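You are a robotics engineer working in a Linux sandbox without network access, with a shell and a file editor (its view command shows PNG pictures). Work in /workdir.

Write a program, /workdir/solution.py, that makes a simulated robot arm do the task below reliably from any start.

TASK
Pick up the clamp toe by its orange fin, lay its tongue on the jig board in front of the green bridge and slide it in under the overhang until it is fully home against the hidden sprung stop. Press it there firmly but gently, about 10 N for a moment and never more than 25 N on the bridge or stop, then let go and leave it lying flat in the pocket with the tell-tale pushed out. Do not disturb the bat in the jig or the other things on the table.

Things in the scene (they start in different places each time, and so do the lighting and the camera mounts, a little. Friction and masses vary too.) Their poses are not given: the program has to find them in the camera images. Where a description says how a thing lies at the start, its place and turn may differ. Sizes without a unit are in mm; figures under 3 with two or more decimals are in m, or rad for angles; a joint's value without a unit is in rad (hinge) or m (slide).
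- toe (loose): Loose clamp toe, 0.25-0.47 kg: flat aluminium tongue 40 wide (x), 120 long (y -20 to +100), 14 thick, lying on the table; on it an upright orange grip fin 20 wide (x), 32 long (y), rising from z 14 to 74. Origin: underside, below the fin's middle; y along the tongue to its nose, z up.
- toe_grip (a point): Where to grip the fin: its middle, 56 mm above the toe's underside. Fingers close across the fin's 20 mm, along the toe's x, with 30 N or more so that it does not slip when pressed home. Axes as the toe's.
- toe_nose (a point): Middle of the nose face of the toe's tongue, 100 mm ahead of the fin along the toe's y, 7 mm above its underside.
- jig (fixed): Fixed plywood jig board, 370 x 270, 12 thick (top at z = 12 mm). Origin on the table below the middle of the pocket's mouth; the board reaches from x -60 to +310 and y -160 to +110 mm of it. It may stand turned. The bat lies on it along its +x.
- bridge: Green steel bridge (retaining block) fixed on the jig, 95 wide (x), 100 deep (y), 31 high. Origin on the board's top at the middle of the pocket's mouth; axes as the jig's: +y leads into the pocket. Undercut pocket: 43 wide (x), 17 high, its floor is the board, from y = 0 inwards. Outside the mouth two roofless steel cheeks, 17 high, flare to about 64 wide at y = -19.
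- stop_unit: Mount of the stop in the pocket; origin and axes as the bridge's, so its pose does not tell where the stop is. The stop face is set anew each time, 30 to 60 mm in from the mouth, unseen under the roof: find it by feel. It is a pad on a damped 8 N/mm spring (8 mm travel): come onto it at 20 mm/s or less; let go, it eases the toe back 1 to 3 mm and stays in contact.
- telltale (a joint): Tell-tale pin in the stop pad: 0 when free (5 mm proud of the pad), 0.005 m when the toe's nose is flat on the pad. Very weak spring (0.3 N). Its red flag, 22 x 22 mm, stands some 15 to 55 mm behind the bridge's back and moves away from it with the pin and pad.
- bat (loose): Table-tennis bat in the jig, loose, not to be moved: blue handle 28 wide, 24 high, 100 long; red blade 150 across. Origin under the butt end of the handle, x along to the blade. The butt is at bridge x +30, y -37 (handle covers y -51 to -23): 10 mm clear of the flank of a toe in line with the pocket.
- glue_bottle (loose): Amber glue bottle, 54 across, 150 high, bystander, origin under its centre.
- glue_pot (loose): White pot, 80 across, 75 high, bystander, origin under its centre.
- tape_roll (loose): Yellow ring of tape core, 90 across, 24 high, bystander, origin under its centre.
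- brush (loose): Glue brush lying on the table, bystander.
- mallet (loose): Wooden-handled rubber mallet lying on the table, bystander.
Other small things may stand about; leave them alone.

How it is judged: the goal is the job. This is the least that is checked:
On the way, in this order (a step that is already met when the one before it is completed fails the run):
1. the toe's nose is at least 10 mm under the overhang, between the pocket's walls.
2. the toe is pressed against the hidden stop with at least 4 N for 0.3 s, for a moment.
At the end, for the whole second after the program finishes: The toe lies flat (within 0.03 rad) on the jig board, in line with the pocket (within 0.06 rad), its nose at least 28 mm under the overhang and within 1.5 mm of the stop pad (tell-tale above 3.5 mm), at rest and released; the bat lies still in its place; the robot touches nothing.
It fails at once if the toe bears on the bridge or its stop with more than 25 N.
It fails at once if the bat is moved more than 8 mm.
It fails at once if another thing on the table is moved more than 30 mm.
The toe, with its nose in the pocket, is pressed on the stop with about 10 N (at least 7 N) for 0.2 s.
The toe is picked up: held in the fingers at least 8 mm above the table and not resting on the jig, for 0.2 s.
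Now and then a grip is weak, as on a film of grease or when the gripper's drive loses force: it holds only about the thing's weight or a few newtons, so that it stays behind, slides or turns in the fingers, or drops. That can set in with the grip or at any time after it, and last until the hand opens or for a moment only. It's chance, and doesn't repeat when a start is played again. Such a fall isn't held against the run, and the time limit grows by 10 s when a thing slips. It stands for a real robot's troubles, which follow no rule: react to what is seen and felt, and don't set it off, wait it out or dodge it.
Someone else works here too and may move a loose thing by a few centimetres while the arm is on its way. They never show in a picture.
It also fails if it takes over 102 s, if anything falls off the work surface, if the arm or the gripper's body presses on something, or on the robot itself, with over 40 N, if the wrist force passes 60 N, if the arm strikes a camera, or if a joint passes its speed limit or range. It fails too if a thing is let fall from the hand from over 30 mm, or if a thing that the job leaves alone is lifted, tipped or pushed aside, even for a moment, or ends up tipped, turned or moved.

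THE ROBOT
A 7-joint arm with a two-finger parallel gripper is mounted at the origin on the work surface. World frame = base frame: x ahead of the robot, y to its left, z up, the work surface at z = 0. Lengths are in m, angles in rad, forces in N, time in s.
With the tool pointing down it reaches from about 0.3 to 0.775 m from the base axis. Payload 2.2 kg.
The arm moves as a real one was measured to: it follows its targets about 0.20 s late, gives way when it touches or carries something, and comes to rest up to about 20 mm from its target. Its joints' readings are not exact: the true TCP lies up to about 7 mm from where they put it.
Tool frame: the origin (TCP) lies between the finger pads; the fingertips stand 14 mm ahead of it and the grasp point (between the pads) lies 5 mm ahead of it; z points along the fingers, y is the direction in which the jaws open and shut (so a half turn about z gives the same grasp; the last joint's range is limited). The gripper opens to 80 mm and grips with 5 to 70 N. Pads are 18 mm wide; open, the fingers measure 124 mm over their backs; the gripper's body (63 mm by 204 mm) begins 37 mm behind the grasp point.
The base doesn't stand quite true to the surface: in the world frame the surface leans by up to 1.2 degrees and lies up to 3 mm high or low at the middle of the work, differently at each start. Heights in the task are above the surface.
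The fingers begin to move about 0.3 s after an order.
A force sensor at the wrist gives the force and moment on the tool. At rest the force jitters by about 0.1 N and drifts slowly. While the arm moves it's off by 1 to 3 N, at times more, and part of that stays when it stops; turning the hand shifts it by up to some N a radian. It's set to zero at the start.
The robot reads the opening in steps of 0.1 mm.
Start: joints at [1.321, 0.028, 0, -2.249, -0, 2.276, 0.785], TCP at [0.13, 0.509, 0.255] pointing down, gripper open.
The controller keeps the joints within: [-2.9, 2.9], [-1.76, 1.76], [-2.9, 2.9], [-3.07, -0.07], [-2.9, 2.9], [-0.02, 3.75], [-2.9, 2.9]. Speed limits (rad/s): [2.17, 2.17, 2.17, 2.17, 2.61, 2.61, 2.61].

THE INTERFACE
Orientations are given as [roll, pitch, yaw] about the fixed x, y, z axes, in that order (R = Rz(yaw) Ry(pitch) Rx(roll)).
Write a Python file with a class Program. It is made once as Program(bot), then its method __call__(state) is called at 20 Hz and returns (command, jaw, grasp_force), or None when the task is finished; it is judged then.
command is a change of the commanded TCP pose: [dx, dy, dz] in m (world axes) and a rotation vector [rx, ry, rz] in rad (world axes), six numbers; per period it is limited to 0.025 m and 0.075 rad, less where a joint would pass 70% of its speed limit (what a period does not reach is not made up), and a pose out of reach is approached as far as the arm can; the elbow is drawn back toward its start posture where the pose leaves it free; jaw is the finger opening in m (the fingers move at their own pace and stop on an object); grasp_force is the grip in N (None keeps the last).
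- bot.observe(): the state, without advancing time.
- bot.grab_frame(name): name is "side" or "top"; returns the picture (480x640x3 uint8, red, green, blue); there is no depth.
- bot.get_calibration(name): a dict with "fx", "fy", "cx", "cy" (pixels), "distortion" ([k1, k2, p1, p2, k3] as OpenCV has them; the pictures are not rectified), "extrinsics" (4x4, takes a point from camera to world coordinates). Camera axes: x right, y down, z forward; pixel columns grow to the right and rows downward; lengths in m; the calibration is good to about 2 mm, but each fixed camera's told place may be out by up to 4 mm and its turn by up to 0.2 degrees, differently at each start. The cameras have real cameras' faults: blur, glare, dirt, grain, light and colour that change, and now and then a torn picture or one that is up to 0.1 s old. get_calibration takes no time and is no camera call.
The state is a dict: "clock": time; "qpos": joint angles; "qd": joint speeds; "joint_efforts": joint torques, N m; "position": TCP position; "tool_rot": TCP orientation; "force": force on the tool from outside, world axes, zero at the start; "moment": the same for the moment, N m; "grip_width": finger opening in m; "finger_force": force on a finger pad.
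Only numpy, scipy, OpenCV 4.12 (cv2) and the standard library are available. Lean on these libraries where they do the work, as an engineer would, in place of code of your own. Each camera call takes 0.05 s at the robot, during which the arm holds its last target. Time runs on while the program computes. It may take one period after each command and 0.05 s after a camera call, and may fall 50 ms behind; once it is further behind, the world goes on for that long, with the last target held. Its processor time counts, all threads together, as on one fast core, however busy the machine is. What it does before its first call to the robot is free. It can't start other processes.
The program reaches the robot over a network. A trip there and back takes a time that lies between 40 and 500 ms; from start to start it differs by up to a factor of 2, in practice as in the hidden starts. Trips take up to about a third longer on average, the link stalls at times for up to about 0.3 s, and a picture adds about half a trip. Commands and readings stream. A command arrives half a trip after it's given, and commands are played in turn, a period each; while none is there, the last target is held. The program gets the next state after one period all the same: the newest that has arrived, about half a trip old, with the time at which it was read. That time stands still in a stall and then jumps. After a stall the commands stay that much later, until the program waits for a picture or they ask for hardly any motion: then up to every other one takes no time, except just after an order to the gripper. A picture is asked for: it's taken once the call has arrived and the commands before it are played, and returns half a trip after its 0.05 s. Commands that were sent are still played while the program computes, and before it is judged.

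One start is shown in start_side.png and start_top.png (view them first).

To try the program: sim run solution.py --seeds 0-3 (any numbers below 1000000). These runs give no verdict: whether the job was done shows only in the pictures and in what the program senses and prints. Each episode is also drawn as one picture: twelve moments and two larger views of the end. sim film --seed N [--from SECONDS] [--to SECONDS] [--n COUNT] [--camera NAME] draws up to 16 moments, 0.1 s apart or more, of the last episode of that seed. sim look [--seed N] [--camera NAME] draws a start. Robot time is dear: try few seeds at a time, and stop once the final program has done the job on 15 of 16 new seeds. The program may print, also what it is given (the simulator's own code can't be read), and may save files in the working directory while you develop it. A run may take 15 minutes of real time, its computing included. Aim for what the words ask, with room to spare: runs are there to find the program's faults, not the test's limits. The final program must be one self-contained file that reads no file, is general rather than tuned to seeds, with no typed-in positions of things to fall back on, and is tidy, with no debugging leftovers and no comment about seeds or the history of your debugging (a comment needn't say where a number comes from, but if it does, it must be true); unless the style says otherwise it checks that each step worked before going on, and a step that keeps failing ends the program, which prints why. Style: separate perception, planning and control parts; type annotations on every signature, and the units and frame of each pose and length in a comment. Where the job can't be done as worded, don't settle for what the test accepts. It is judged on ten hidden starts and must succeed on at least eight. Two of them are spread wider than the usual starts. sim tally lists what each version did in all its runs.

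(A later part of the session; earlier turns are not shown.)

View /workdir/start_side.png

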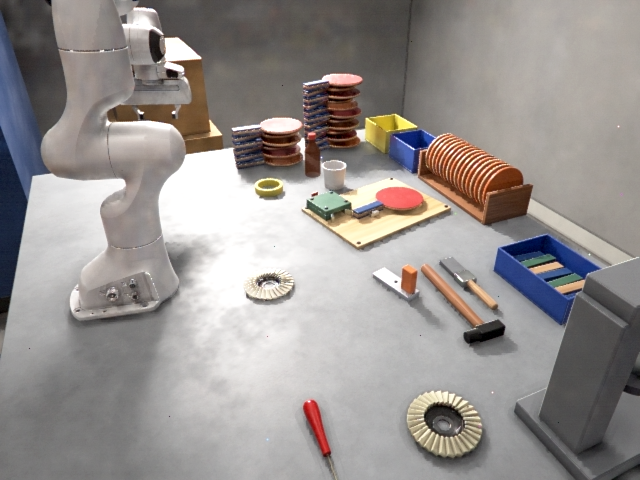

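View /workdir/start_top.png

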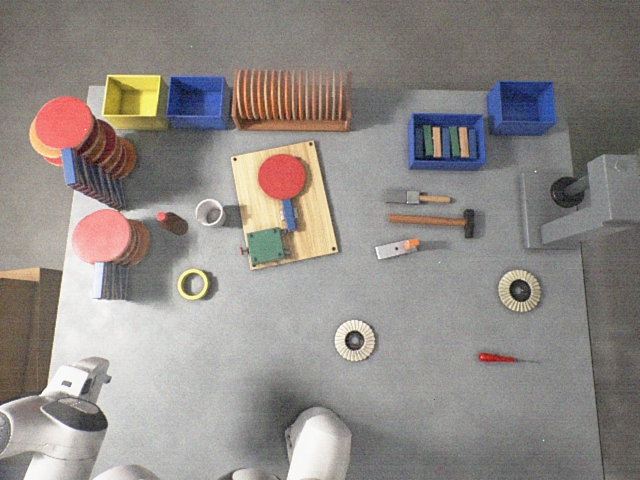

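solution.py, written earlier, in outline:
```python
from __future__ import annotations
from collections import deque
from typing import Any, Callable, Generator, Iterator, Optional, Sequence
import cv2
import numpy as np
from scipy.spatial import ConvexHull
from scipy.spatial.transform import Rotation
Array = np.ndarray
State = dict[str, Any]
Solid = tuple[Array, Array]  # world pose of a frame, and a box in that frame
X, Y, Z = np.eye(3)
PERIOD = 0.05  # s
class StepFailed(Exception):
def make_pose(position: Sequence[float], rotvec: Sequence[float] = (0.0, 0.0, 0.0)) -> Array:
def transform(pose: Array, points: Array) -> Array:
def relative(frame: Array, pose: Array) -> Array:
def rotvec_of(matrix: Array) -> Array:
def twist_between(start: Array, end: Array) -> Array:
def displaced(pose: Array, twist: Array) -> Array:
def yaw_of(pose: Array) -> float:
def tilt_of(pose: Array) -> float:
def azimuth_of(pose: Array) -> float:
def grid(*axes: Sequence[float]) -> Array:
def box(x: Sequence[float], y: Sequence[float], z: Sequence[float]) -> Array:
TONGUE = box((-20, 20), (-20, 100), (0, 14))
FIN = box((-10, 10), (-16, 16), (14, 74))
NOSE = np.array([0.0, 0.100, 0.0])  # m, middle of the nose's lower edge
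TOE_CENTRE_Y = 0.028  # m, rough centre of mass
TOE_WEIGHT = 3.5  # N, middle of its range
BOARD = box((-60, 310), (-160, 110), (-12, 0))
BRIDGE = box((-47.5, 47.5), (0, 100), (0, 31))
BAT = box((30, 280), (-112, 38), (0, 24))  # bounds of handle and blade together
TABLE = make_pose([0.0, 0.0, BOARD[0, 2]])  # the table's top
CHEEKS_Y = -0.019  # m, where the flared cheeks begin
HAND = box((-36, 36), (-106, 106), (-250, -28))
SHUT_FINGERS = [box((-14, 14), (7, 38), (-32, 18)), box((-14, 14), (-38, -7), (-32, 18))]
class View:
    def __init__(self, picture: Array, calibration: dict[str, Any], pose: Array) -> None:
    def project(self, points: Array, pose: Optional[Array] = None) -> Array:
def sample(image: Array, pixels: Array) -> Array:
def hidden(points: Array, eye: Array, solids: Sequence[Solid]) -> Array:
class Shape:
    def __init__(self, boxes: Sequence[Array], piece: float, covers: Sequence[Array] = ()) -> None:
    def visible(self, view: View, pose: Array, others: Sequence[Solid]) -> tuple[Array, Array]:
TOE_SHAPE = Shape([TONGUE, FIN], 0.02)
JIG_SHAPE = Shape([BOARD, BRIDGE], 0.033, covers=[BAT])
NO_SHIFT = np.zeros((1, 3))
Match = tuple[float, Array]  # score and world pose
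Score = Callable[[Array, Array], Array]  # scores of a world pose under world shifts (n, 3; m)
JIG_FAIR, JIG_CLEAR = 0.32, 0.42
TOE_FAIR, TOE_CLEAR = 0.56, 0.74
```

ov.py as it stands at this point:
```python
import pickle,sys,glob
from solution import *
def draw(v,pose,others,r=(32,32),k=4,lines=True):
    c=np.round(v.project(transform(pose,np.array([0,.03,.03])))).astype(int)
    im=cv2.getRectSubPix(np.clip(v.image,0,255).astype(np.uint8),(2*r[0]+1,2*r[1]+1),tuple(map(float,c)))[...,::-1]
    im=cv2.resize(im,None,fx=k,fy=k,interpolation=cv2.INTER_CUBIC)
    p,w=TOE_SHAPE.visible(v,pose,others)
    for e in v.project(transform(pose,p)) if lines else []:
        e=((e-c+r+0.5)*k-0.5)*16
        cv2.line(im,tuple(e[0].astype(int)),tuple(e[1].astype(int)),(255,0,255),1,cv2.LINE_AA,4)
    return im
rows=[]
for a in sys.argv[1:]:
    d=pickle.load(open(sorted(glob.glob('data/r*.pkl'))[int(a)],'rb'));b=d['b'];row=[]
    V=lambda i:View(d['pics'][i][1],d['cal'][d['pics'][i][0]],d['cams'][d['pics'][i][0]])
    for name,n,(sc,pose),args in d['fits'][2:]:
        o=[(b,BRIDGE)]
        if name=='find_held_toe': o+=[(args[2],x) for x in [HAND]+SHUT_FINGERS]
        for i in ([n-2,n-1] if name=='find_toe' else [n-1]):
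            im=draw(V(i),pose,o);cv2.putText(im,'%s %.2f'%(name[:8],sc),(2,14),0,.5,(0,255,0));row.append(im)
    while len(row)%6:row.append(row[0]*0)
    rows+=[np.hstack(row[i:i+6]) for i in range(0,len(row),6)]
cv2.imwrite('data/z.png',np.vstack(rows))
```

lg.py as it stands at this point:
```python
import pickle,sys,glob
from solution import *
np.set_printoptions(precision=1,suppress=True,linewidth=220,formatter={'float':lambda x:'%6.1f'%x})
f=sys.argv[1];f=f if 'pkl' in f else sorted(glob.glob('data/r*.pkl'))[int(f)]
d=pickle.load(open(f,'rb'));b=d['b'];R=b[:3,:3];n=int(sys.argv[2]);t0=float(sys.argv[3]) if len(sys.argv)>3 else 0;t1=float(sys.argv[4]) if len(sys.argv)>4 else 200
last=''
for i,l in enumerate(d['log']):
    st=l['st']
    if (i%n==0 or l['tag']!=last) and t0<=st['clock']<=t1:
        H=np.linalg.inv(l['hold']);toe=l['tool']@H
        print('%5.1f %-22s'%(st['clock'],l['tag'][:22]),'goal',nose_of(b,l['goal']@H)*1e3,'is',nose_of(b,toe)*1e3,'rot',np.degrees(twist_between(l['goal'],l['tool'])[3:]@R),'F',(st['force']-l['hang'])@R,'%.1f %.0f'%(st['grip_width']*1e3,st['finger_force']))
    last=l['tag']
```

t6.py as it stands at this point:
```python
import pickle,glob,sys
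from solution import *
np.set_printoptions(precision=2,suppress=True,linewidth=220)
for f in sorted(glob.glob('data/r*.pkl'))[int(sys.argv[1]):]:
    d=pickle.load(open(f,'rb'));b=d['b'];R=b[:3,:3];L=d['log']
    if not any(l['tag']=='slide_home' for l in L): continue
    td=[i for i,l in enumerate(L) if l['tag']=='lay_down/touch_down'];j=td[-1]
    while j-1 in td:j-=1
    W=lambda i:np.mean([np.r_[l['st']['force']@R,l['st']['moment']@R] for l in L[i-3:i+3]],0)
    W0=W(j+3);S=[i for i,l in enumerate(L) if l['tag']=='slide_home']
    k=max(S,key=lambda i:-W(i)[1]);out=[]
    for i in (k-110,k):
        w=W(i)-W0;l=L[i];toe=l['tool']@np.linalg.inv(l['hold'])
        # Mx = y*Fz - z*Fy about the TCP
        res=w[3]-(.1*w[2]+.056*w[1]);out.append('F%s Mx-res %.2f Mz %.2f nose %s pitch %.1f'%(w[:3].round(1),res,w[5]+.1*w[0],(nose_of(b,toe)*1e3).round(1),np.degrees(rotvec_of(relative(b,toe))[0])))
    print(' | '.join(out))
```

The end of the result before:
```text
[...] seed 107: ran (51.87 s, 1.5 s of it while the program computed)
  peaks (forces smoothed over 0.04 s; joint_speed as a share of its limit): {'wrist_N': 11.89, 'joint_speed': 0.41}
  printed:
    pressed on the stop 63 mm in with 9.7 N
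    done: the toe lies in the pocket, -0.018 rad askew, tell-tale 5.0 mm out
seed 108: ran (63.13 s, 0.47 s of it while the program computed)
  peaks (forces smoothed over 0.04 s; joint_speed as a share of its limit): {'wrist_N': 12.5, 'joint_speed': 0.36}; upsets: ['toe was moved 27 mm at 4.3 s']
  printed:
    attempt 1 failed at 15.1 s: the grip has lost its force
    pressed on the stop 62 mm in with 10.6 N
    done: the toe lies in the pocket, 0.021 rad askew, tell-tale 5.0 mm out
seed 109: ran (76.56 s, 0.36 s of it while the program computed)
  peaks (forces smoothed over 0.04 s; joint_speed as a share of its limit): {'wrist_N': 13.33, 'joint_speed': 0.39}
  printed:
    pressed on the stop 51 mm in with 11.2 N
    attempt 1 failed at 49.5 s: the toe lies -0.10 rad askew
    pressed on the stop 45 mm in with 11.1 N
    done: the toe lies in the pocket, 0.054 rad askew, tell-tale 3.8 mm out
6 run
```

```bash
cd /workdir; python3 mkdev.py; sim run dev.py --seeds 105; sim run dev.py --seeds 109; sed -i "s/if name=='find_held_toe': o/if name=='find_toe_near': continue\n        if name=='find_held_toe': o/" ov.py; python3 ov.py -2 -1
```

View /workdir/data/z.png

```text
seed 105: ran (93.75 s, 0.43 s of it while the program computed)
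  peaks (forces smoothed over 0.04 s; joint_speed as a share of its limit): {'wrist_N': 12.0, 'joint_speed': 0.38}; upsets: ['toe was moved 29 mm at 4.9 s']
  printed:
      0.0 find_jig 0.67 
      0.0 find_toe 1.06 nose [ -99.5 -390.4   -9.8] yaw -10.2 tilt 0.1
      7.3 find_toe_near 0.93 [20.  27.2 -2.3]
      7.3 refind_toe 0.93 [20.  27.2 -2.3]
      9.8 refind_toe 1.07 [ 0. -0.  0.]
      17.3 find_held_toe 0.86 d [ 2.6 -0.6 -0.1] rot [-0.  -0.1  0. ]
      20.8 find_held_toe 0.94 d [ 0.5 -0.5 -0. ] rot [0.  0.  0.1]
    attempt 1 failed at 30.4 s: the toe touched -5 mm off the board's height: it has slipped
      33.9 find_toe_near 0.88 [-3.6 -3.7  0. ]
      36.2 refind_toe 0.96 [ 0. -0.  0.]
      42.6 find_held_toe 0.74 d [-4.   0.5  0.1] rot [-0.1 -0.1  0. ]
      45.0 find_held_toe 0.73 d [0.1 0.6 0.1] rot [ 0.   0.  -0.1]
      50.3 find_held_toe 0.85 d [ 0.1 -1.  -0. ] rot [0.  0.1 0. ]
    pressed on the stop 51 mm in with 10.3 N
      69.4 find_toe 0.89 nose [ 4.  47.7  0.3] yaw -3.3 tilt 0.0
    attempt 2 failed at 69.4 s: the toe lies -0.06 rad askew
      74.3 refind_toe 0.84 [-0.  0.  0.]
    pressed on the stop 50 mm in with 10.4 N
      90.7 find_toe 0.89 nose [ 4.4 47.3  0.6] yaw -1.0 tilt 0.0
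    done: the toe lies in the pocket, -0.017 rad askew, tell-tale 4.5 mm out
    /workdir/data/r1799218403879.pkl
seed 105 drawn, picture: /workdir/pics/film_34_105.png
1 run
seed 109: ran (93.09 s, 0.41 s of it while the program computed)
  peaks (forces smoothed over 0.04 s; joint_speed as a share of its limit): {'wrist_N': 13.27, 'joint_speed': 0.39}
  printed:
      0.0 find_jig 0.57 
      0.0 find_toe 0.91 nose [ -23.  -295.7  -12.3] yaw -2.1 tilt 0.1
      7.3 refind_toe 0.86 [-0.  0.  0.]
      15.1 find_held_toe 0.85 d [-6.   0.9  0.2] rot [ 0.  -0.1 -0.4]
      18.2 find_held_toe 0.72 d [-0.1  0.9  0.1] rot [-0.1 -0.  -0. ]
      28.8 find_held_toe 0.62 d [-0.8 -1.7 -0.1] rot [ 0.1 -0.  -0.1]
    pressed on the stop 51 mm in with 11.2 N
      49.2 find_toe 0.86 nose [ 7.4 43.2 -0.8] yaw -5.5 tilt 0.0
    attempt 1 failed at 49.2 s: the toe lies -0.10 rad askew
      54.4 find_toe_near 0.63 [ 0.8 -2.3  0.8]
      54.4 refind_toe 0.74 [0. 0. 0.]
    attempt 2 failed at 61.2 s: the grip has lost its force
      66.7 find_toe 0.88 nose [ 5.5 44.  -0.8] yaw -2.1 tilt 0.1
      72.1 find_toe_near 0.64 [-0.2 -2.7  0.9]
      72.1 refind_toe 0.70 [-0. -0. -0.]
    pressed on the stop 46 mm in with 10.7 N
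      89.6 find_toe 0.86 nose [ 0.3 43.8 -1.6] yaw 3.0 tilt 0.0
    done: the toe lies in the pocket, 0.052 rad askew, tell-tale 4.2 mm out
    /workdir/data/r1799218540720.pkl
seed 109 drawn, picture: /workdir/pics/film_35_109.png
1 run
```

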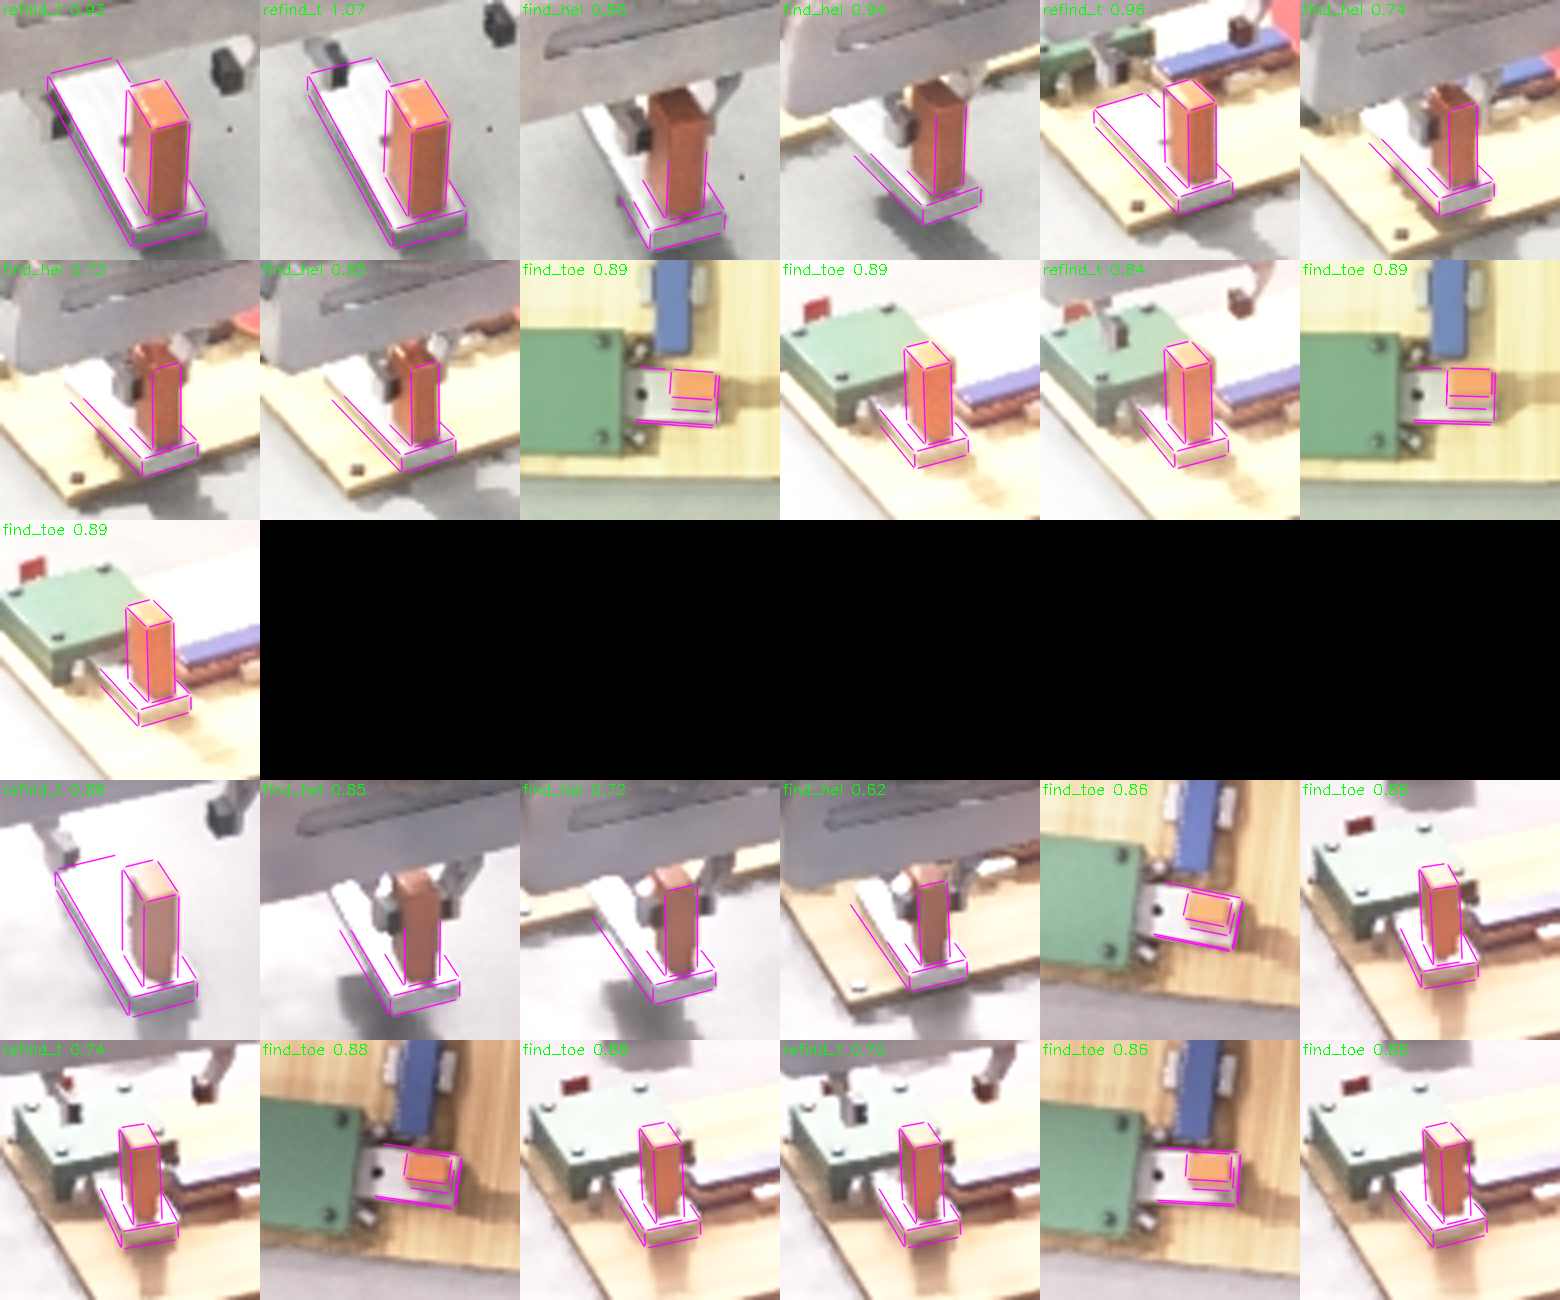

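```bash
cd /workdir; python3 lg.py -1 4 37 47;  python3 lg.py -1 5 75 87; echo; python3 lg.py -2 5 59 67; python3 lg.py -2 6 26 31; cat > t7.py <<'E'
import pickle,glob
from solution import *
np.set_printoptions(precision=1,suppress=True,linewidth=220)
ims=[]
for f in sorted(glob.glob('data/r*.pkl')):
    d=pickle.load(open(f,'rb'));b=d['b'];L=d['log']
    V=lambda i:View(d['pics'][i][1],d['cal'][d['pics'][i][0]],d['cams'][d['pics'][i][0]])
    h=[nose_of(b,L[i]['tool']@np.linalg.inv(L[i]['hold']))[2]*1e3 for i in range(len(L)-1) if L[i]['tag'].startswith('lay_down/touch') and not L[i+1]['tag'].startswith('lay_down')]
    print('touch',np.array(h))
    for name,n,(sc,pose),a in d['fits'][2:]:
        if name=='find_toe' and nose_of(b,pose)[1]>20:
            r=relative(b,pose);print('   fin x %.1f nose'%(r[0,3]*1e3),nose_of(b,pose)*1e3,'yaw %.1f'%np.degrees(yaw_of(r)))
            T=V(n-2);P=transform(b,grid(np.arange(.05,-.05,-.0004),np.arange(.03,-.1,-.0004),[.014]).reshape(250,-1,3))
            im=np.clip(sample(T.image,T.project(P)),0,255).astype('u1')[...,::-1].copy()
            for y in(75,175):im[y,::6]=(255,0,255)
            cv2.putText(im,'%.1f'%np.degrees(yaw_of(r)),(2,20),0,.6,(0,0,255),2);ims.append(im)
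while len(ims)%5:ims.append(ims[0]*0)
cv2.imwrite('data/z.png',np.vstack([np.hstack(ims[i:i+5]) for i in range(0,len(ims),5)]))
E
python3 t7.py
```

View /workdir/data/z.png

```text
 37.0 slide_home             goal [  -2.3   41.2    2.2] is [  -4.7   26.4    1.1] rot [  -0.4    0.2    0.2] F [  -0.7   -1.2    3.5] 19.9 58
 37.2 slide_home             goal [  -2.3   43.8    2.2] is [  -4.1   28.8    1.1] rot [  -0.4    0.1    0.2] F [  -0.4   -1.0    3.6] 19.9 58
 37.5 slide_home             goal [  -2.3   46.4    2.2] is [  -3.6   31.6    1.1] rot [  -0.3    0.0    0.2] F [  -0.1   -1.5    4.1] 19.9 59
 37.6 slide_home             goal [  -2.3   49.0    2.2] is [  -3.4   33.8    1.1] rot [  -0.3   -0.0    0.2] F [  -0.2   -1.2    3.5] 19.9 59
 37.8 slide_home             goal [  -2.3   51.6    2.1] is [  -3.3   36.2    1.0] rot [  -0.3   -0.1    0.2] F [  -0.5   -1.1    3.5] 19.9 59
 38.1 slide_home             goal [  -2.3   54.2    2.1] is [  -3.2   39.0    1.0] rot [  -0.3   -0.1    0.2] F [  -0.2   -1.3    3.2] 19.9 59
 38.3 slide_home             goal [  -2.3   56.8    2.1] is [  -3.2   41.6    1.0] rot [  -0.3   -0.1    0.2] F [  -0.4   -1.3    3.7] 19.9 58
 38.5 slide_home             goal [  -2.3   59.4    2.1] is [  -3.2   43.8    1.0] rot [  -0.3   -0.2    0.2] F [  -0.9   -1.3    3.9] 19.9 58
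 38.7 slide_home             goal [  -2.3   62.0    2.1] is [  -3.1   46.3    1.0] rot [  -0.3   -0.2    0.3] F [  -0.3   -2.0    4.0] 19.9 58
 38.9 slide_home             goal [  -2.3   64.6    2.1] is [  -3.1   48.3    1.0] rot [  -0.3   -0.2    0.3] F [  -0.5   -2.8    4.5] 19.9 58
 39.1 slide_home             goal [  -2.3   67.2    2.1] is [  -3.1   48.4    1.1] rot [  -0.3   -0.2    0.2] F [  -0.9   -3.5    4.9] 19.9 58
 39.2 slide_home             goal [  -2.3   69.5    2.1] is [  -3.0   48.7    1.2] rot [  -0.3   -0.1    0.2] F [  -0.9   -5.0    5.3] 19.9 58
 39.4 slide_home             goal [  -2.3   70.3    2.2] is [  -3.0   49.0    1.3] rot [  -0.4   -0.1    0.2] F [  -1.4   -6.5    5.9] 19.9 58
 39.6 slide_home             goal [  -2.3   70.5    2.5] is [  -3.0   49.2    1.4] rot [  -0.4    0.0    0.2] F [  -1.3   -7.8    6.6] 19.9 58
 39.8 slide_home             goal [  -2.4   70.6    3.0] is [  -2.9   49.4    1.5] rot [  -0.4    0.1    0.1] F [  -1.5   -8.9    7.1] 19.9 58
 40.1 slide_home             goal [  -2.5   70.8    3.6] is [  -2.9   49.7    1.6] rot [  -0.5    0.2    0.1] F [  -1.8  -10.1    7.9] 19.9 58
 40.2 slide_home             goal [  -2.7   71.1    4.3] is [  -2.9   49.7    1.7] rot [  -0.5    0.2    0.1] F [  -1.9  -10.4    8.1] 19.9 58
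 40.5 slide_home             goal [  -2.9   71.7    4.9] is [  -2.9   49.7    1.7] rot [  -0.5    0.2    0.1] F [  -1.9  -10.2    7.9] 19.9 58
 40.6 slide_home             goal [  -3.1   72.3    5.3] is [  -2.8   49.7    1.8] rot [  -0.5    0.2    0.1] F [  -1.8  -10.0    7.3] 19.9 58
 40.9 slide_home             goal [  -3.1   73.0    5.4] is [  -2.9   50.2    2.6] rot [  -0.4    0.3   -0.0] F [  -1.1   -9.6    5.0] 19.9 58
 41.0 slide_home             goal [  -3.1   73.6    5.4] is [  -2.9   50.3    2.7] rot [  -0.4    0.3   -0.2] F [  -1.1  -10.0    5.2] 19.9 58
 41.2 slide_home             goal [  -3.1   73.6    5.4] is [  -2.9   50.5    3.0] rot [  -0.4    0.3   -0.2] F [  -1.1  -10.3    5.0] 19.9 58
 41.3 slide_home             goal [  -3.1   73.5    5.4] is [  -2.9   50.6    3.1] rot [  -0.4    0.4   -0.2] F [  -1.0  -10.5    5.0] 19.9 58
 41.6 slide_home             goal [  -3.1   73.5    5.4] is [  -2.9   50.7    3.3] rot [  -0.3    0.4   -0.3] F [  -1.0  -11.2    5.1] 19.9 58
 41.8 slide_home             goal [  -3.1   73.2    5.4] is [  -2.9   50.8    3.3] rot [  -0.3    0.4   -0.3] F [  -1.2  -11.5    5.4] 19.9 58
 42.1 slide_home             goal [  -3.1   73.2    5.4] is [  -2.9   50.8    3.3] rot [  -0.3    0.4   -0.3] F [  -1.3  -11.6    5.3] 19.9 58
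 42.2 slide_home             goal [  -3.1   72.5    5.5] is [  -2.9   50.8    3.3] rot [  -0.3    0.4   -0.3] F [  -1.4  -11.6    5.4] 19.9 58
 42.5 slide_home             goal [  -3.2   69.9    5.5] is [  -2.8   50.8    3.3] rot [  -0.3    0.4   -0.3] F [  -1.3  -11.6    5.5] 19.9 58
 42.6 slide_home             goal [  -3.2   67.3    5.6] is [  -2.9   50.8    3.3] rot [  -0.3    0.4   -0.3] F [  -1.1  -11.3    5.4] 19.9 58
 42.8 slide_home             goal [  -3.2   64.7    5.6] is [  -2.9   50.8    3.3] rot [  -0.3    0.4   -0.4] F [  -0.4  -10.4    4.9] 19.9 58
 43.1 slide_home             goal [  -3.2   62.2    5.6] is [  -2.9   50.8    3.3] rot [  -0.3    0.4   -0.4] F [  -0.6  -10.1    4.9] 19.9 58
 43.2 slide_home             goal [  -3.2   60.8    5.6] is [  -3.0   50.9    3.5] rot [  -0.2    0.4   -0.4] F [  -0.3  -10.3    4.5] 19.9 58
 43.5 slide_home             goal [  -3.2   59.2    5.6] is [  -3.0   50.8    3.4] rot [  -0.1    0.4   -0.4] F [  -0.1   -8.8    3.6] 19.9 58
 43.7 slide_home             goal [  -3.2   58.5    5.4] is [  -3.1   50.5    3.3] rot [  -0.0    0.3   -0.4] F [  -0.3   -7.4    2.7] 19.9 58
 43.9 slide_home             goal [  -3.2   58.3    5.0] is [  -3.1   50.2    3.2] rot [   0.0    0.2   -0.4] F [   0.1   -5.9    2.2] 19.9 58
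 44.0 slide_home             goal [  -3.2   58.4    4.5] is [  -3.2   49.9    3.1] rot [   0.1    0.1   -0.4] F [   0.2   -5.1    1.7] 19.9 58
 44.2 let_go/until           goal [  -3.2   58.4    4.1] is [  -3.2   49.7    3.0] rot [   0.1    0.1   -0.4] F [   0.3   -4.4    1.7] 19.9 58
 44.5 let_go/until           goal [  -3.2   58.4    4.1] is [  -3.2   49.6    3.0] rot [   0.1    0.0   -0.4] F [   0.5   -3.7    1.4] 19.9 58
 44.7 let_go/until           goal [  -3.2   58.4    4.1] is [  -3.3   49.5    2.9] rot [   0.2   -0.0   -0.3] F [   0.5   -3.5    1.4] 19.9 58
 44.9 let_go/until           goal [  -3.2   58.4    4.1] is [  -3.3   49.5    2.9] rot [   0.2   -0.0   -0.3] F [   0.5   -3.4    1.5] 19.9 58
 45.1 let_go/until           goal [  -3.2   58.4    4.1] is [  -3.3   49.3    2.5] rot [   0.2   -0.0   -0.3] F [   0.2   -4.3    2.1] 19.9 58
 45.2 let_go/until           goal [  -3.2   58.4    4.1] is [  -3.2   49.1    2.2] rot [   0.2   -0.1   -0.2] F [  -0.4   -4.1    3.2] 19.9 58
 45.4 let_go/until           goal [  -3.2   58.4    4.1] is [  -3.3   50.5    2.4] rot [   0.3   -0.2   -0.1] F [   0.4   -0.2    2.8] 29.1 0
 45.5 let_go/rise/move       goal [  -3.7   51.7    2.6] is [  -3.7   51.7    2.5] rot [   0.0    0.0    0.0] F [  -0.2    0.3    2.1] 38.1 0
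 45.7 let_go/rise/move       goal [  -3.7   51.6    6.3] is [  -3.9   52.2    2.6] rot [   0.0   -0.0    0.1] F [  -0.0   -0.0    2.4] 53.0 0
 45.9 let_go/rise/move       goal [  -3.6   51.3   25.4] is [  -3.8   52.2    2.6] rot [   0.0   -0.0    0.1] F [   0.1   -0.2    2.5] 71.3 0
 46.0 let_go/rise/move       goal [  -3.5   50.9   51.3] is [  -3.8   52.2    2.6] rot [   0.0   -0.0    0.0] F [   0.1   -0.0    2.6] 79.4 0
 46.2 let_go/rise/move       goal [  -3.3   50.5   77.3] is [  -3.6   52.3    2.8] rot [   0.1   -0.1    0.0] F [   0.1    0.4    2.6] 80.0 0
 46.5 let_go/rise/move       goal [  -3.2   50.1  102.7] is [  -2.5   52.2    6.3] rot [   0.4   -0.2   -0.1] F [   0.5    0.1    1.9] 80.0 0
 46.7 let_go/rise/move       goal [  -3.1   49.9  117.7] is [  -1.0   52.7   22.0] rot [   0.4   -0.2   -0.0] F [  -0.3    0.1    1.2] 80.0 0
 46.9 look_from_afar/move    goal [  -3.1   49.9  119.3] is [   1.2   52.8   50.2] rot [   0.4   -0.3   -0.1] F [   0.6    0.8    2.1] 80.0 0
 75.1 grip/settle/until      goal [   5.5   44.0   -0.8] is [   4.5   45.1    5.9] rot [  -0.1    0.2    0.3] F [   0.2   -0.1    3.4] 80.0 0
 75.3 grip/settle/until      goal [   5.5   44.0   -0.8] is [   5.2   45.3   -0.4] rot [  -0.1    0.3    0.3] F [  -0.2    0.2    2.9] 80.0 0
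 75.6 grip/settle/until      goal [   5.5   44.0   -0.8] is [   6.3   45.8   -0.8] rot [  -0.0    0.2    0.2] F [  -0.4    0.0    3.4] 80.0 0
 75.7 grip/until             goal [   5.5   44.0   -0.8] is [   6.3   45.8   -0.7] rot [  -0.0    0.2    0.2] F [  -0.2   -0.1    3.6] 80.0 0
 75.8 grip/until             goal [   5.5   44.0   -0.8] is [   6.3   45.9   -0.7] rot [   0.0    0.3    0.2] F [  -0.2   -0.1    3.5] 80.0 0
 76.1 grip/until             goal [   5.5   44.0   -0.8] is [   6.5   46.0   -0.5] rot [   0.1    0.3    0.2] F [  -0.4   -0.1    3.7] 80.0 0
 76.4 grip/until             goal [   5.5   44.0   -0.8] is [   6.7   46.0   -0.4] rot [   0.2    0.3    0.1] F [  -0.3   -0.0    3.8] 80.0 0
 76.6 grip/until             goal [   5.5   44.0   -0.8] is [   6.8   46.0   -0.3] rot [   0.3    0.3    0.1] F [  -0.1   -0.0    3.8] 76.6 0
 76.8 grip/until             goal [   5.5   44.0   -0.8] is [   6.9   46.0   -0.2] rot [   0.3    0.3    0.0] F [  -0.1   -0.1    3.8] 54.4 0
 77.0 grip/until             goal [   5.5   44.0   -0.8] is [   7.0   46.0   -0.1] rot [   0.4    0.3   -0.0] F [   0.1   -0.1    3.9] 34.4 0
 77.2 grip/wait/until        goal [   5.5   44.0   -0.8] is [   6.5   45.7   -0.3] rot [   0.4    0.3   -0.0] F [  -4.9   -1.3   10.7] 20.1 59
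 77.3 grip/wait/until        goal [   5.5   44.0   -0.8] is [   5.8   45.8   -0.3] rot [   0.4    0.4    0.0] F [  -1.7   -0.9    6.9] 20.0 58
 77.6 grip/wait/until        goal [   5.5   44.0   -0.8] is [   5.7   45.8   -0.4] rot [   0.4    0.3    0.1] F [  -1.6   -0.8    6.8] 20.0 58
 77.7 slide_home/move        goal [   5.5   42.2   -1.2] is [   5.5   44.0   -0.8] rot [   0.3    0.3    0.1] F [  -1.7   -0.6    6.8] 20.0 58
 77.9 slide_home/move        goal [   5.5   42.2   -1.2] is [   5.2   43.8   -0.9] rot [   0.4    0.4   -0.6] F [  -1.5   -0.7    6.4] 20.0 58
 78.1 slide_home/move        goal [   5.5   42.2   -1.2] is [   5.2   43.7   -1.2] rot [   0.3    0.4   -1.8] F [  -1.6   -0.2    6.1] 20.0 58
 78.1 slide_home             goal [   5.2   42.8   -1.1] is [   5.2   43.7   -1.2] rot [   0.3    0.4   -1.8] F [  -1.6   -0.2    6.1] 20.0 58
 78.3 slide_home             goal [   4.5   45.4   -0.9] is [   5.3   43.5   -1.7] rot [   0.1    0.3   -1.9] F [  -1.6    0.2    6.4] 20.0 58
 78.6 slide_home             goal [   3.8   48.7   -0.6] is [   4.8   43.3   -1.9] rot [  -0.0    0.3   -1.6] F [   0.2    0.7    3.6] 20.0 58
 78.8 slide_home             goal [   3.8   51.9   -0.6] is [   4.3   42.6   -2.2] rot [  -0.2    0.2   -0.7] F [  -1.3    0.6    4.4] 20.0 58
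 79.1 slide_home             goal [   3.8   55.2   -0.6] is [   4.0   42.6   -2.3] rot [  -0.2    0.2   -0.5] F [  -0.5   -1.3    5.0] 20.0 58
 79.3 slide_home             goal [   3.8   58.4   -0.6] is [   4.0   43.2   -2.2] rot [  -0.2    0.1   -0.4] F [  -0.6   -3.2    5.4] 20.0 58
 79.6 slide_home             goal [   3.8   61.7   -0.5] is [   4.0   43.5   -2.2] rot [  -0.2    0.1   -0.5] F [  -0.7   -4.8    5.9] 20.0 58
 79.8 slide_home             goal [   3.8   64.1   -0.1] is [   4.1   43.8   -2.1] rot [  -0.3    0.2   -0.6] F [  -1.5   -6.6    6.5] 20.0 58
 80.1 slide_home             goal [   3.6   65.0    0.4] is [   4.1   44.0   -2.1] rot [  -0.4    0.3   -0.6] F [  -1.9   -7.9    7.1] 20.0 58
 80.3 slide_home             goal [   3.3   65.6    1.1] is [   4.1   44.3   -2.0] rot [  -0.4    0.4   -0.6] F [  -2.2   -9.2    7.7] 20.0 58
 80.6 slide_home             goal [   2.9   66.2    1.8] is [   4.1   44.5   -1.9] rot [  -0.5    0.5   -0.6] F [  -2.3  -10.3    7.7] 20.0 58
 80.8 slide_home             goal [   2.6   67.0    2.5] is [   4.1   44.5   -1.9] rot [  -0.6    0.5   -0.6] F [  -2.3  -10.7    8.0] 20.0 58
 81.1 slide_home             goal [   2.3   68.0    3.0] is [   4.3   45.2   -0.8] rot [  -0.5    0.5   -0.7] F [  -1.9  -10.3    6.2] 20.0 58
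 81.4 slide_home             goal [   2.3   69.1    3.0] is [   4.3   45.5   -0.3] rot [  -0.5    0.5   -0.7] F [  -1.0  -10.6    6.3] 20.0 58
 81.4 slide_home             goal [   2.3   69.8    3.0] is [   4.3   45.6   -0.2] rot [  -0.5    0.5   -0.7] F [  -0.9  -10.4    6.1] 20.0 58
 81.8 slide_home             goal [   2.3   70.3    3.0] is [   4.3   46.0    0.4] rot [  -0.5    0.4   -0.7] F [  -0.4  -10.6    5.7] 20.0 58
 82.1 slide_home             goal [   2.3   70.7    3.1] is [   4.3   46.1    0.4] rot [  -0.5    0.4   -0.8] F [  -0.5  -11.1    5.8] 20.0 58
 82.3 slide_home             goal [   2.3   71.0    3.2] is [   4.3   46.2    0.4] rot [  -0.5    0.4   -0.8] F [  -0.4  -11.8    5.7] 20.0 58
 82.6 slide_home             goal [   2.3   70.9    3.4] is [   4.2   46.3    0.4] rot [  -0.5    0.4   -0.7] F [  -0.4  -12.2    6.1] 20.0 58
 82.8 slide_home             goal [   2.3   68.9    3.6] is [   4.2   46.4    0.4] rot [  -0.5    0.4   -0.7] F [  -0.3  -12.6    6.1] 20.0 58
 83.1 slide_home             goal [   2.3   65.7    3.8] is [   4.2   46.6    0.7] rot [  -0.5    0.4   -0.7] F [  -0.2  -12.8    5.7] 20.0 58
 83.3 slide_home             goal [   2.3   62.4    3.8] is [   4.2   46.7    0.9] rot [  -0.5    0.4   -0.7] F [  -0.2  -12.9    5.3] 20.0 58
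 83.6 slide_home             goal [   2.3   59.2    3.8] is [   4.3   46.6    0.9] rot [  -0.4    0.3   -0.7] F [  -0.2  -12.0    5.1] 20.0 58
 83.9 slide_home             goal [   2.3   56.4    3.8] is [   4.2   46.3    0.9] rot [  -0.3    0.2   -0.5] F [   0.2   -9.7    4.1] 20.0 58
 84.1 slide_home             goal [   2.3   55.4    3.8] is [   4.1   46.0    0.9] rot [  -0.2    0.1   -0.4] F [   0.7   -8.2    3.0] 20.0 58
 84.3 slide_home             goal [   2.3   54.8    3.4] is [   4.0   45.6    0.8] rot [  -0.2   -0.0   -0.3] F [   0.8   -6.5    2.1] 20.0 58
 84.6 slide_home             goal [   2.3   54.5    2.7] is [   3.9   45.3    0.7] rot [  -0.1   -0.1   -0.1] F [   1.1   -5.1    1.4] 19.9 58
 84.7 let_go/until           goal [   2.3   54.4    2.4] is [   3.8   45.1    0.7] rot [  -0.0   -0.2   -0.1] F [   1.3   -4.7    1.0] 19.9 58
 84.9 let_go/until           goal [   2.3   54.4    2.4] is [   3.8   45.1    0.7] rot [  -0.0   -0.2   -0.0] F [   1.4   -4.2    1.1] 19.9 58
 85.1 let_go/until           goal [   2.3   54.4    2.4] is [   3.7   45.0    0.7] rot [   0.0   -0.2    0.1] F [   1.4   -4.0    1.1] 19.9 58
 85.3 let_go/until           goal [   2.3   54.4    2.4] is [   3.7   44.9    0.7] rot [   0.0   -0.3    0.1] F [   1.3   -3.9    1.2] 19.9 58
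 85.6 let_go/until           goal [   2.3   54.4    2.4] is [   3.7   44.6   -0.0] rot [   0.0   -0.3    0.1] F [   0.9   -4.5    2.2] 20.0 58
 85.8 let_go/until           goal [   2.3   54.4    2.4] is [   2.6   46.6   -0.2] rot [   0.1   -0.3    0.5] F [  -0.8   -0.7    3.4] 25.4 0
 86.0 let_go/rise/move       goal [   0.8   50.9    0.3] is [   0.8   50.9    0.2] rot [   0.0    0.0    0.0] F [  -0.2    0.7    4.2] 35.6 0
 86.1 let_go/rise/move       goal [   0.8   50.9    3.9] is [   0.0   52.8    0.3] rot [   0.1    0.0    0.2] F [   0.1    0.5    3.8] 47.2 0
 86.4 let_go/rise/move       goal [   1.0   50.5   29.4] is [  -0.0   52.8    0.3] rot [   0.1    0.0    0.2] F [   0.1    0.1    3.4] 75.6 0
 86.6 let_go/rise/move       goal [   1.1   49.9   61.9] is [  -0.0   52.8    0.3] rot [   0.1    0.0    0.2] F [   0.2    0.1    3.6] 80.0 0
 86.8 let_go/rise/move       goal [   1.3   49.4   94.3] is [  -0.1   53.0    0.7] rot [   0.2   -0.1    0.6] F [   0.3    0.4    3.6] 80.0 0

 59.1 slide_home             goal [  -0.0   58.4   -0.4] is [  -1.1   46.3   -1.0] rot [   0.0    0.2   -0.0] F [  -0.5   -1.7    4.5] 19.7 59
 59.3 slide_home             goal [  -0.0   61.6   -0.4] is [  -1.0   48.4   -0.9] rot [   0.0    0.2   -0.0] F [  -0.5   -2.9    4.8] 19.7 59
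 59.5 slide_home             goal [  -0.0   64.9   -0.4] is [  -1.0   48.7   -0.9] rot [  -0.0    0.2   -0.0] F [  -0.5   -4.6    5.4] 19.7 59
 59.8 slide_home             goal [  -0.0   67.7   -0.4] is [  -0.9   49.2   -0.8] rot [  -0.1    0.2   -0.0] F [  -0.5   -6.5    5.8] 19.7 59
 60.1 slide_home             goal [  -0.0   69.2   -0.2] is [  -0.9   49.6   -0.6] rot [  -0.2    0.1   -0.0] F [  -0.9   -7.9    5.6] 19.7 59
 60.3 slide_home             goal [  -0.0   69.8   -0.0] is [  -0.8   50.0   -0.4] rot [  -0.2    0.1   -0.0] F [  -0.6   -9.5    5.9] 19.7 59
 60.5 slide_home             goal [  -0.0   70.2    0.1] is [  -0.7   50.2   -0.3] rot [  -0.3    0.1   -0.0] F [  -0.4  -10.4    5.8] 19.7 59
 60.8 slide_home             goal [  -0.0   71.2    0.2] is [  -0.7   50.4   -0.2] rot [  -0.3    0.1   -0.0] F [  -0.8  -10.9    5.8] 19.7 59
 61.0 slide_home             goal [  -0.0   72.4    0.2] is [  -0.7   50.4   -0.2] rot [  -0.3    0.1   -0.0] F [  -0.8  -10.7    5.6] 19.7 59
 61.3 slide_home             goal [  -0.0   73.5    0.2] is [  -0.7   50.5   -0.1] rot [  -0.3    0.1   -0.0] F [  -0.6  -10.8    5.5] 19.7 59
 61.5 slide_home             goal [  -0.0   73.9    0.3] is [  -0.7   50.6   -0.0] rot [  -0.3    0.1   -0.0] F [  -0.8  -11.5    5.8] 19.7 59
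 61.8 slide_home             goal [  -0.0   73.7    0.6] is [  -0.7   50.8    0.0] rot [  -0.3    0.1   -0.0] F [  -0.8  -12.0    6.1] 19.7 59
 62.1 slide_home             goal [  -0.0   73.7    0.9] is [  -0.6   50.8    0.1] rot [  -0.3    0.0   -0.0] F [  -0.7  -12.3    6.1] 19.7 59
 62.3 slide_home             goal [  -0.0   74.2    1.1] is [  -0.7   50.8    0.1] rot [  -0.3    0.0   -0.0] F [  -0.5  -12.1    5.9] 19.7 59
 62.6 slide_home             goal [  -0.0   71.0    1.1] is [  -0.6   50.8    0.2] rot [  -0.3    0.0   -0.0] F [  -0.6  -11.9    5.7] 19.7 59
 62.8 slide_home             goal [  -0.0   67.7    1.2] is [  -0.6   50.8    0.2] rot [  -0.3    0.0   -0.0] F [  -0.6  -11.8    5.6] 19.7 59
 63.0 slide_home             goal [  -0.0   64.5    1.2] is [  -0.6   50.8    0.2] rot [  -0.3    0.0   -0.1] F [  -0.4  -11.3    5.6] 19.7 59
 63.3 slide_home             goal [  -0.0   61.8    1.2] is [  -0.8   50.3    0.1] rot [  -0.3    0.1   -0.1] F [   0.0   -9.4    4.9] 19.7 59
 63.6 slide_home             goal [  -0.0   61.2    1.2] is [  -0.9   50.0    0.0] rot [  -0.3    0.1   -0.1] F [   0.4   -7.6    4.3] 19.7 59
 63.8 slide_home             goal [  -0.0   61.2    1.2] is [  -1.0   49.6   -0.0] rot [  -0.3    0.1   -0.1] F [   0.6   -6.0    3.7] 19.7 59
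 64.1 slide_home             goal [  -0.0   60.8    1.1] is [  -1.0   49.5   -0.0] rot [  -0.3    0.1   -0.1] F [   0.5   -5.5    3.3] 19.7 59
 64.3 slide_home             goal [  -0.0   59.4    0.9] is [  -1.0   49.5    0.0] rot [  -0.3    0.1   -0.2] F [   0.5   -5.6    3.3] 19.7 59
 64.3 let_go/until           goal [  -0.0   59.4    0.9] is [  -1.0   49.5    0.0] rot [  -0.3    0.1   -0.2] F [   0.6   -5.6    3.2] 19.7 59
 64.6 let_go/until           goal [  -0.0   59.4    0.9] is [  -1.0   49.5    0.1] rot [  -0.3    0.1   -0.2] F [   0.8   -5.6    3.0] 19.7 59
 64.8 let_go/until           goal [  -0.0   59.4    0.9] is [  -1.1   49.4    0.1] rot [  -0.2    0.1   -0.2] F [   0.9   -4.9    2.8] 19.7 59
 65.0 let_go/until           goal [  -0.0   59.4    0.9] is [  -1.1   49.4    0.1] rot [  -0.2    0.1   -0.2] F [   0.9   -4.4    2.7] 19.7 59
 65.3 let_go/until           goal [  -0.0   59.4    0.9] is [  -1.7   54.6    0.5] rot [   0.1    0.1    0.1] F [  -0.7   -0.1    4.4] 33.7 0
 65.4 let_go/rise/move       goal [  -2.0   56.6    0.7] is [  -2.0   56.6    0.6] rot [   0.0    0.0    0.0] F [  -0.1    0.1    3.8] 42.0 0
 65.6 let_go/rise/move       goal [  -2.0   56.7    7.6] is [  -2.0   57.2    0.7] rot [   0.0   -0.0    0.0] F [   0.1   -0.3    4.0] 62.0 0
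 65.8 let_go/rise/move       goal [  -2.1   56.9   36.4] is [  -2.0   57.2    0.7] rot [   0.0    0.0    0.0] F [   0.4   -0.4    3.9] 79.4 0
 66.1 let_go/rise/move       goal [  -2.2   57.1   68.9] is [  -1.4   56.6    2.0] rot [   0.1   -0.1   -0.0] F [   0.3   -0.3    3.5] 80.0 0
 66.3 let_go/rise/move       goal [  -2.3   57.4  100.9] is [  -0.4   56.7   15.9] rot [   0.1    0.0   -0.0] F [   0.5    0.2    2.1] 80.0 0
 66.5 let_go/rise/move       goal [  -2.4   57.5  117.4] is [   1.5   56.8   47.5] rot [   0.1   -0.0   -0.0] F [  -0.4   -1.1    4.6] 80.0 0
 66.8 look_from_afar/move    goal [  -2.4   57.5  118.1] is [   1.0   57.0   75.5] rot [   0.1   -0.1    0.0] F [   0.9   -0.9    4.7] 80.0 0
 66.8 look_from_afar/move    goal [  -2.4   57.8  118.2] is [   0.7   57.0   81.0] rot [   0.1   -0.1    0.0] F [   0.6   -0.9    5.0] 80.0 0
 26.2 carry/bring_nose/settl goal [  -2.0  -42.0   14.0] is [  -3.3  -52.8   13.9] rot [  -0.2    0.2    0.2] F [  -0.7    0.0   -1.0] 19.4 60
 26.5 carry/bring_nose/settl goal [  -2.0  -42.0   14.0] is [  -3.4  -43.5   13.4] rot [  -0.2    0.2    0.2] F [   0.2    0.5   -0.7] 19.4 60
 26.8 lay_down/touch_down    goal [  -2.0  -42.0   13.4] is [  -3.7  -42.5   13.3] rot [  -0.3    0.2    0.2] F [   0.1    0.1   -0.1] 19.4 60
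 27.1 lay_down/touch_down    goal [  -2.0  -42.0    9.8] is [  -3.7  -43.3   13.3] rot [  -0.4    0.2    0.1] F [  -0.2    0.4   -0.1] 19.4 60
 27.4 lay_down/touch_down    goal [  -2.0  -42.0    6.2] is [  -3.7  -43.3   13.2] rot [  -0.4    0.2    0.1] F [  -0.2    0.3   -0.2] 19.4 60
 27.7 lay_down/touch_down    goal [  -2.0  -42.0    2.6] is [  -3.6  -43.7   12.5] rot [  -0.4    0.1    0.1] F [  -0.4    0.4    0.0] 19.4 60
 28.0 lay_down/touch_down    goal [  -2.0  -42.0   -1.0] is [  -4.1  -43.7    8.5] rot [  -0.5    0.1    0.1] F [  -0.5    0.1    0.2] 19.4 60
 28.3 lay_down/touch_down    goal [  -2.0  -42.0   -4.6] is [  -4.5  -43.8    4.8] rot [  -0.5    0.2    0.1] F [  -0.3   -0.0    0.5] 19.4 60
 28.6 lay_down/touch_down    goal [  -2.0  -42.0   -8.2] is [  -4.7  -43.5    1.4] rot [  -0.4    0.1    0.1] F [  -0.4    0.4    0.2] 19.4 60
 28.9 lay_down/touch_down    goal [  -2.0  -42.0  -11.8] is [  -4.6  -43.2   -2.0] rot [  -0.3    0.1   -0.0] F [  -0.1    0.1   -0.0] 19.4 60
 29.2 lay_down/touch_down    goal [  -2.0  -42.0  -14.4] is [  -3.7  -43.1   -3.7] rot [  -0.3    0.0   -0.2] F [  -1.0   -0.3    2.0] 19.4 60
 29.5 lay_down/touch_down    goal [  -2.0  -42.0  -12.9] is [  -2.7  -43.2   -4.6] rot [  -0.2   -0.1   -0.3] F [  -1.3   -0.5    4.0] 19.4 60
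 29.8 lay_down/touch_down    goal [  -2.0  -42.0  -12.2] is [  -2.0  -43.4   -5.2] rot [  -0.2   -0.2   -0.4] F [  -1.4   -0.1    5.7] 19.4 60
 30.1 lay_down/touch_down/wa goal [  -2.0  -42.0   -4.9] is [  -1.6  -43.3   -5.2] rot [  -0.2   -0.2   -0.5] F [  -1.4   -0.1    5.7] 19.4 60
 30.4 recover/set_down/wait/ goal [  -2.0  -42.0   -4.9] is [  -1.5  -43.3   -5.1] rot [  -0.2   -0.3   -0.5] F [  -1.3   -0.2    5.1] 19.4 60
 30.7 recover/set_down/wait/ goal [  -2.0  -42.0   -4.9] is [  -1.5  -43.2   -5.0] rot [  -0.1   -0.3   -0.5] F [  -0.7    0.0    4.6] 19.4 60
 31.0 recover/set_down/wait/ goal [  -2.0  -42.0   -4.9] is [  -2.0  -42.9   -4.6] rot [   0.1   -0.2   -0.3] F [   0.8   -0.7    3.6] 19.4 60
touch [-2.]
touch [-0.7]
touch [-1.3]
touch [-3.8]
touch [-0.3 -0.5]
touch [-1.2]
touch [-0.1]
touch [2.5]
touch [-0.6]
touch [-0.7]
touch [-5.1 -0.6]
touch [-1.8]
Traceback (most recent call last):
  File "/workdir/t7.py", line 18, in <module>
    cv2.imwrite('data/z.png',np.vstack([np.hstack(ims[i:i+5]) for i in range(0,len(ims),5)]))
                             ~~~~~~~~~^^^^^^^^^^^^^^^^^^^^^^^^^^^^^^^^^^^^^^^^^^^^^^^^^^^^^^
ValueError: need at least one array to concatenate
```

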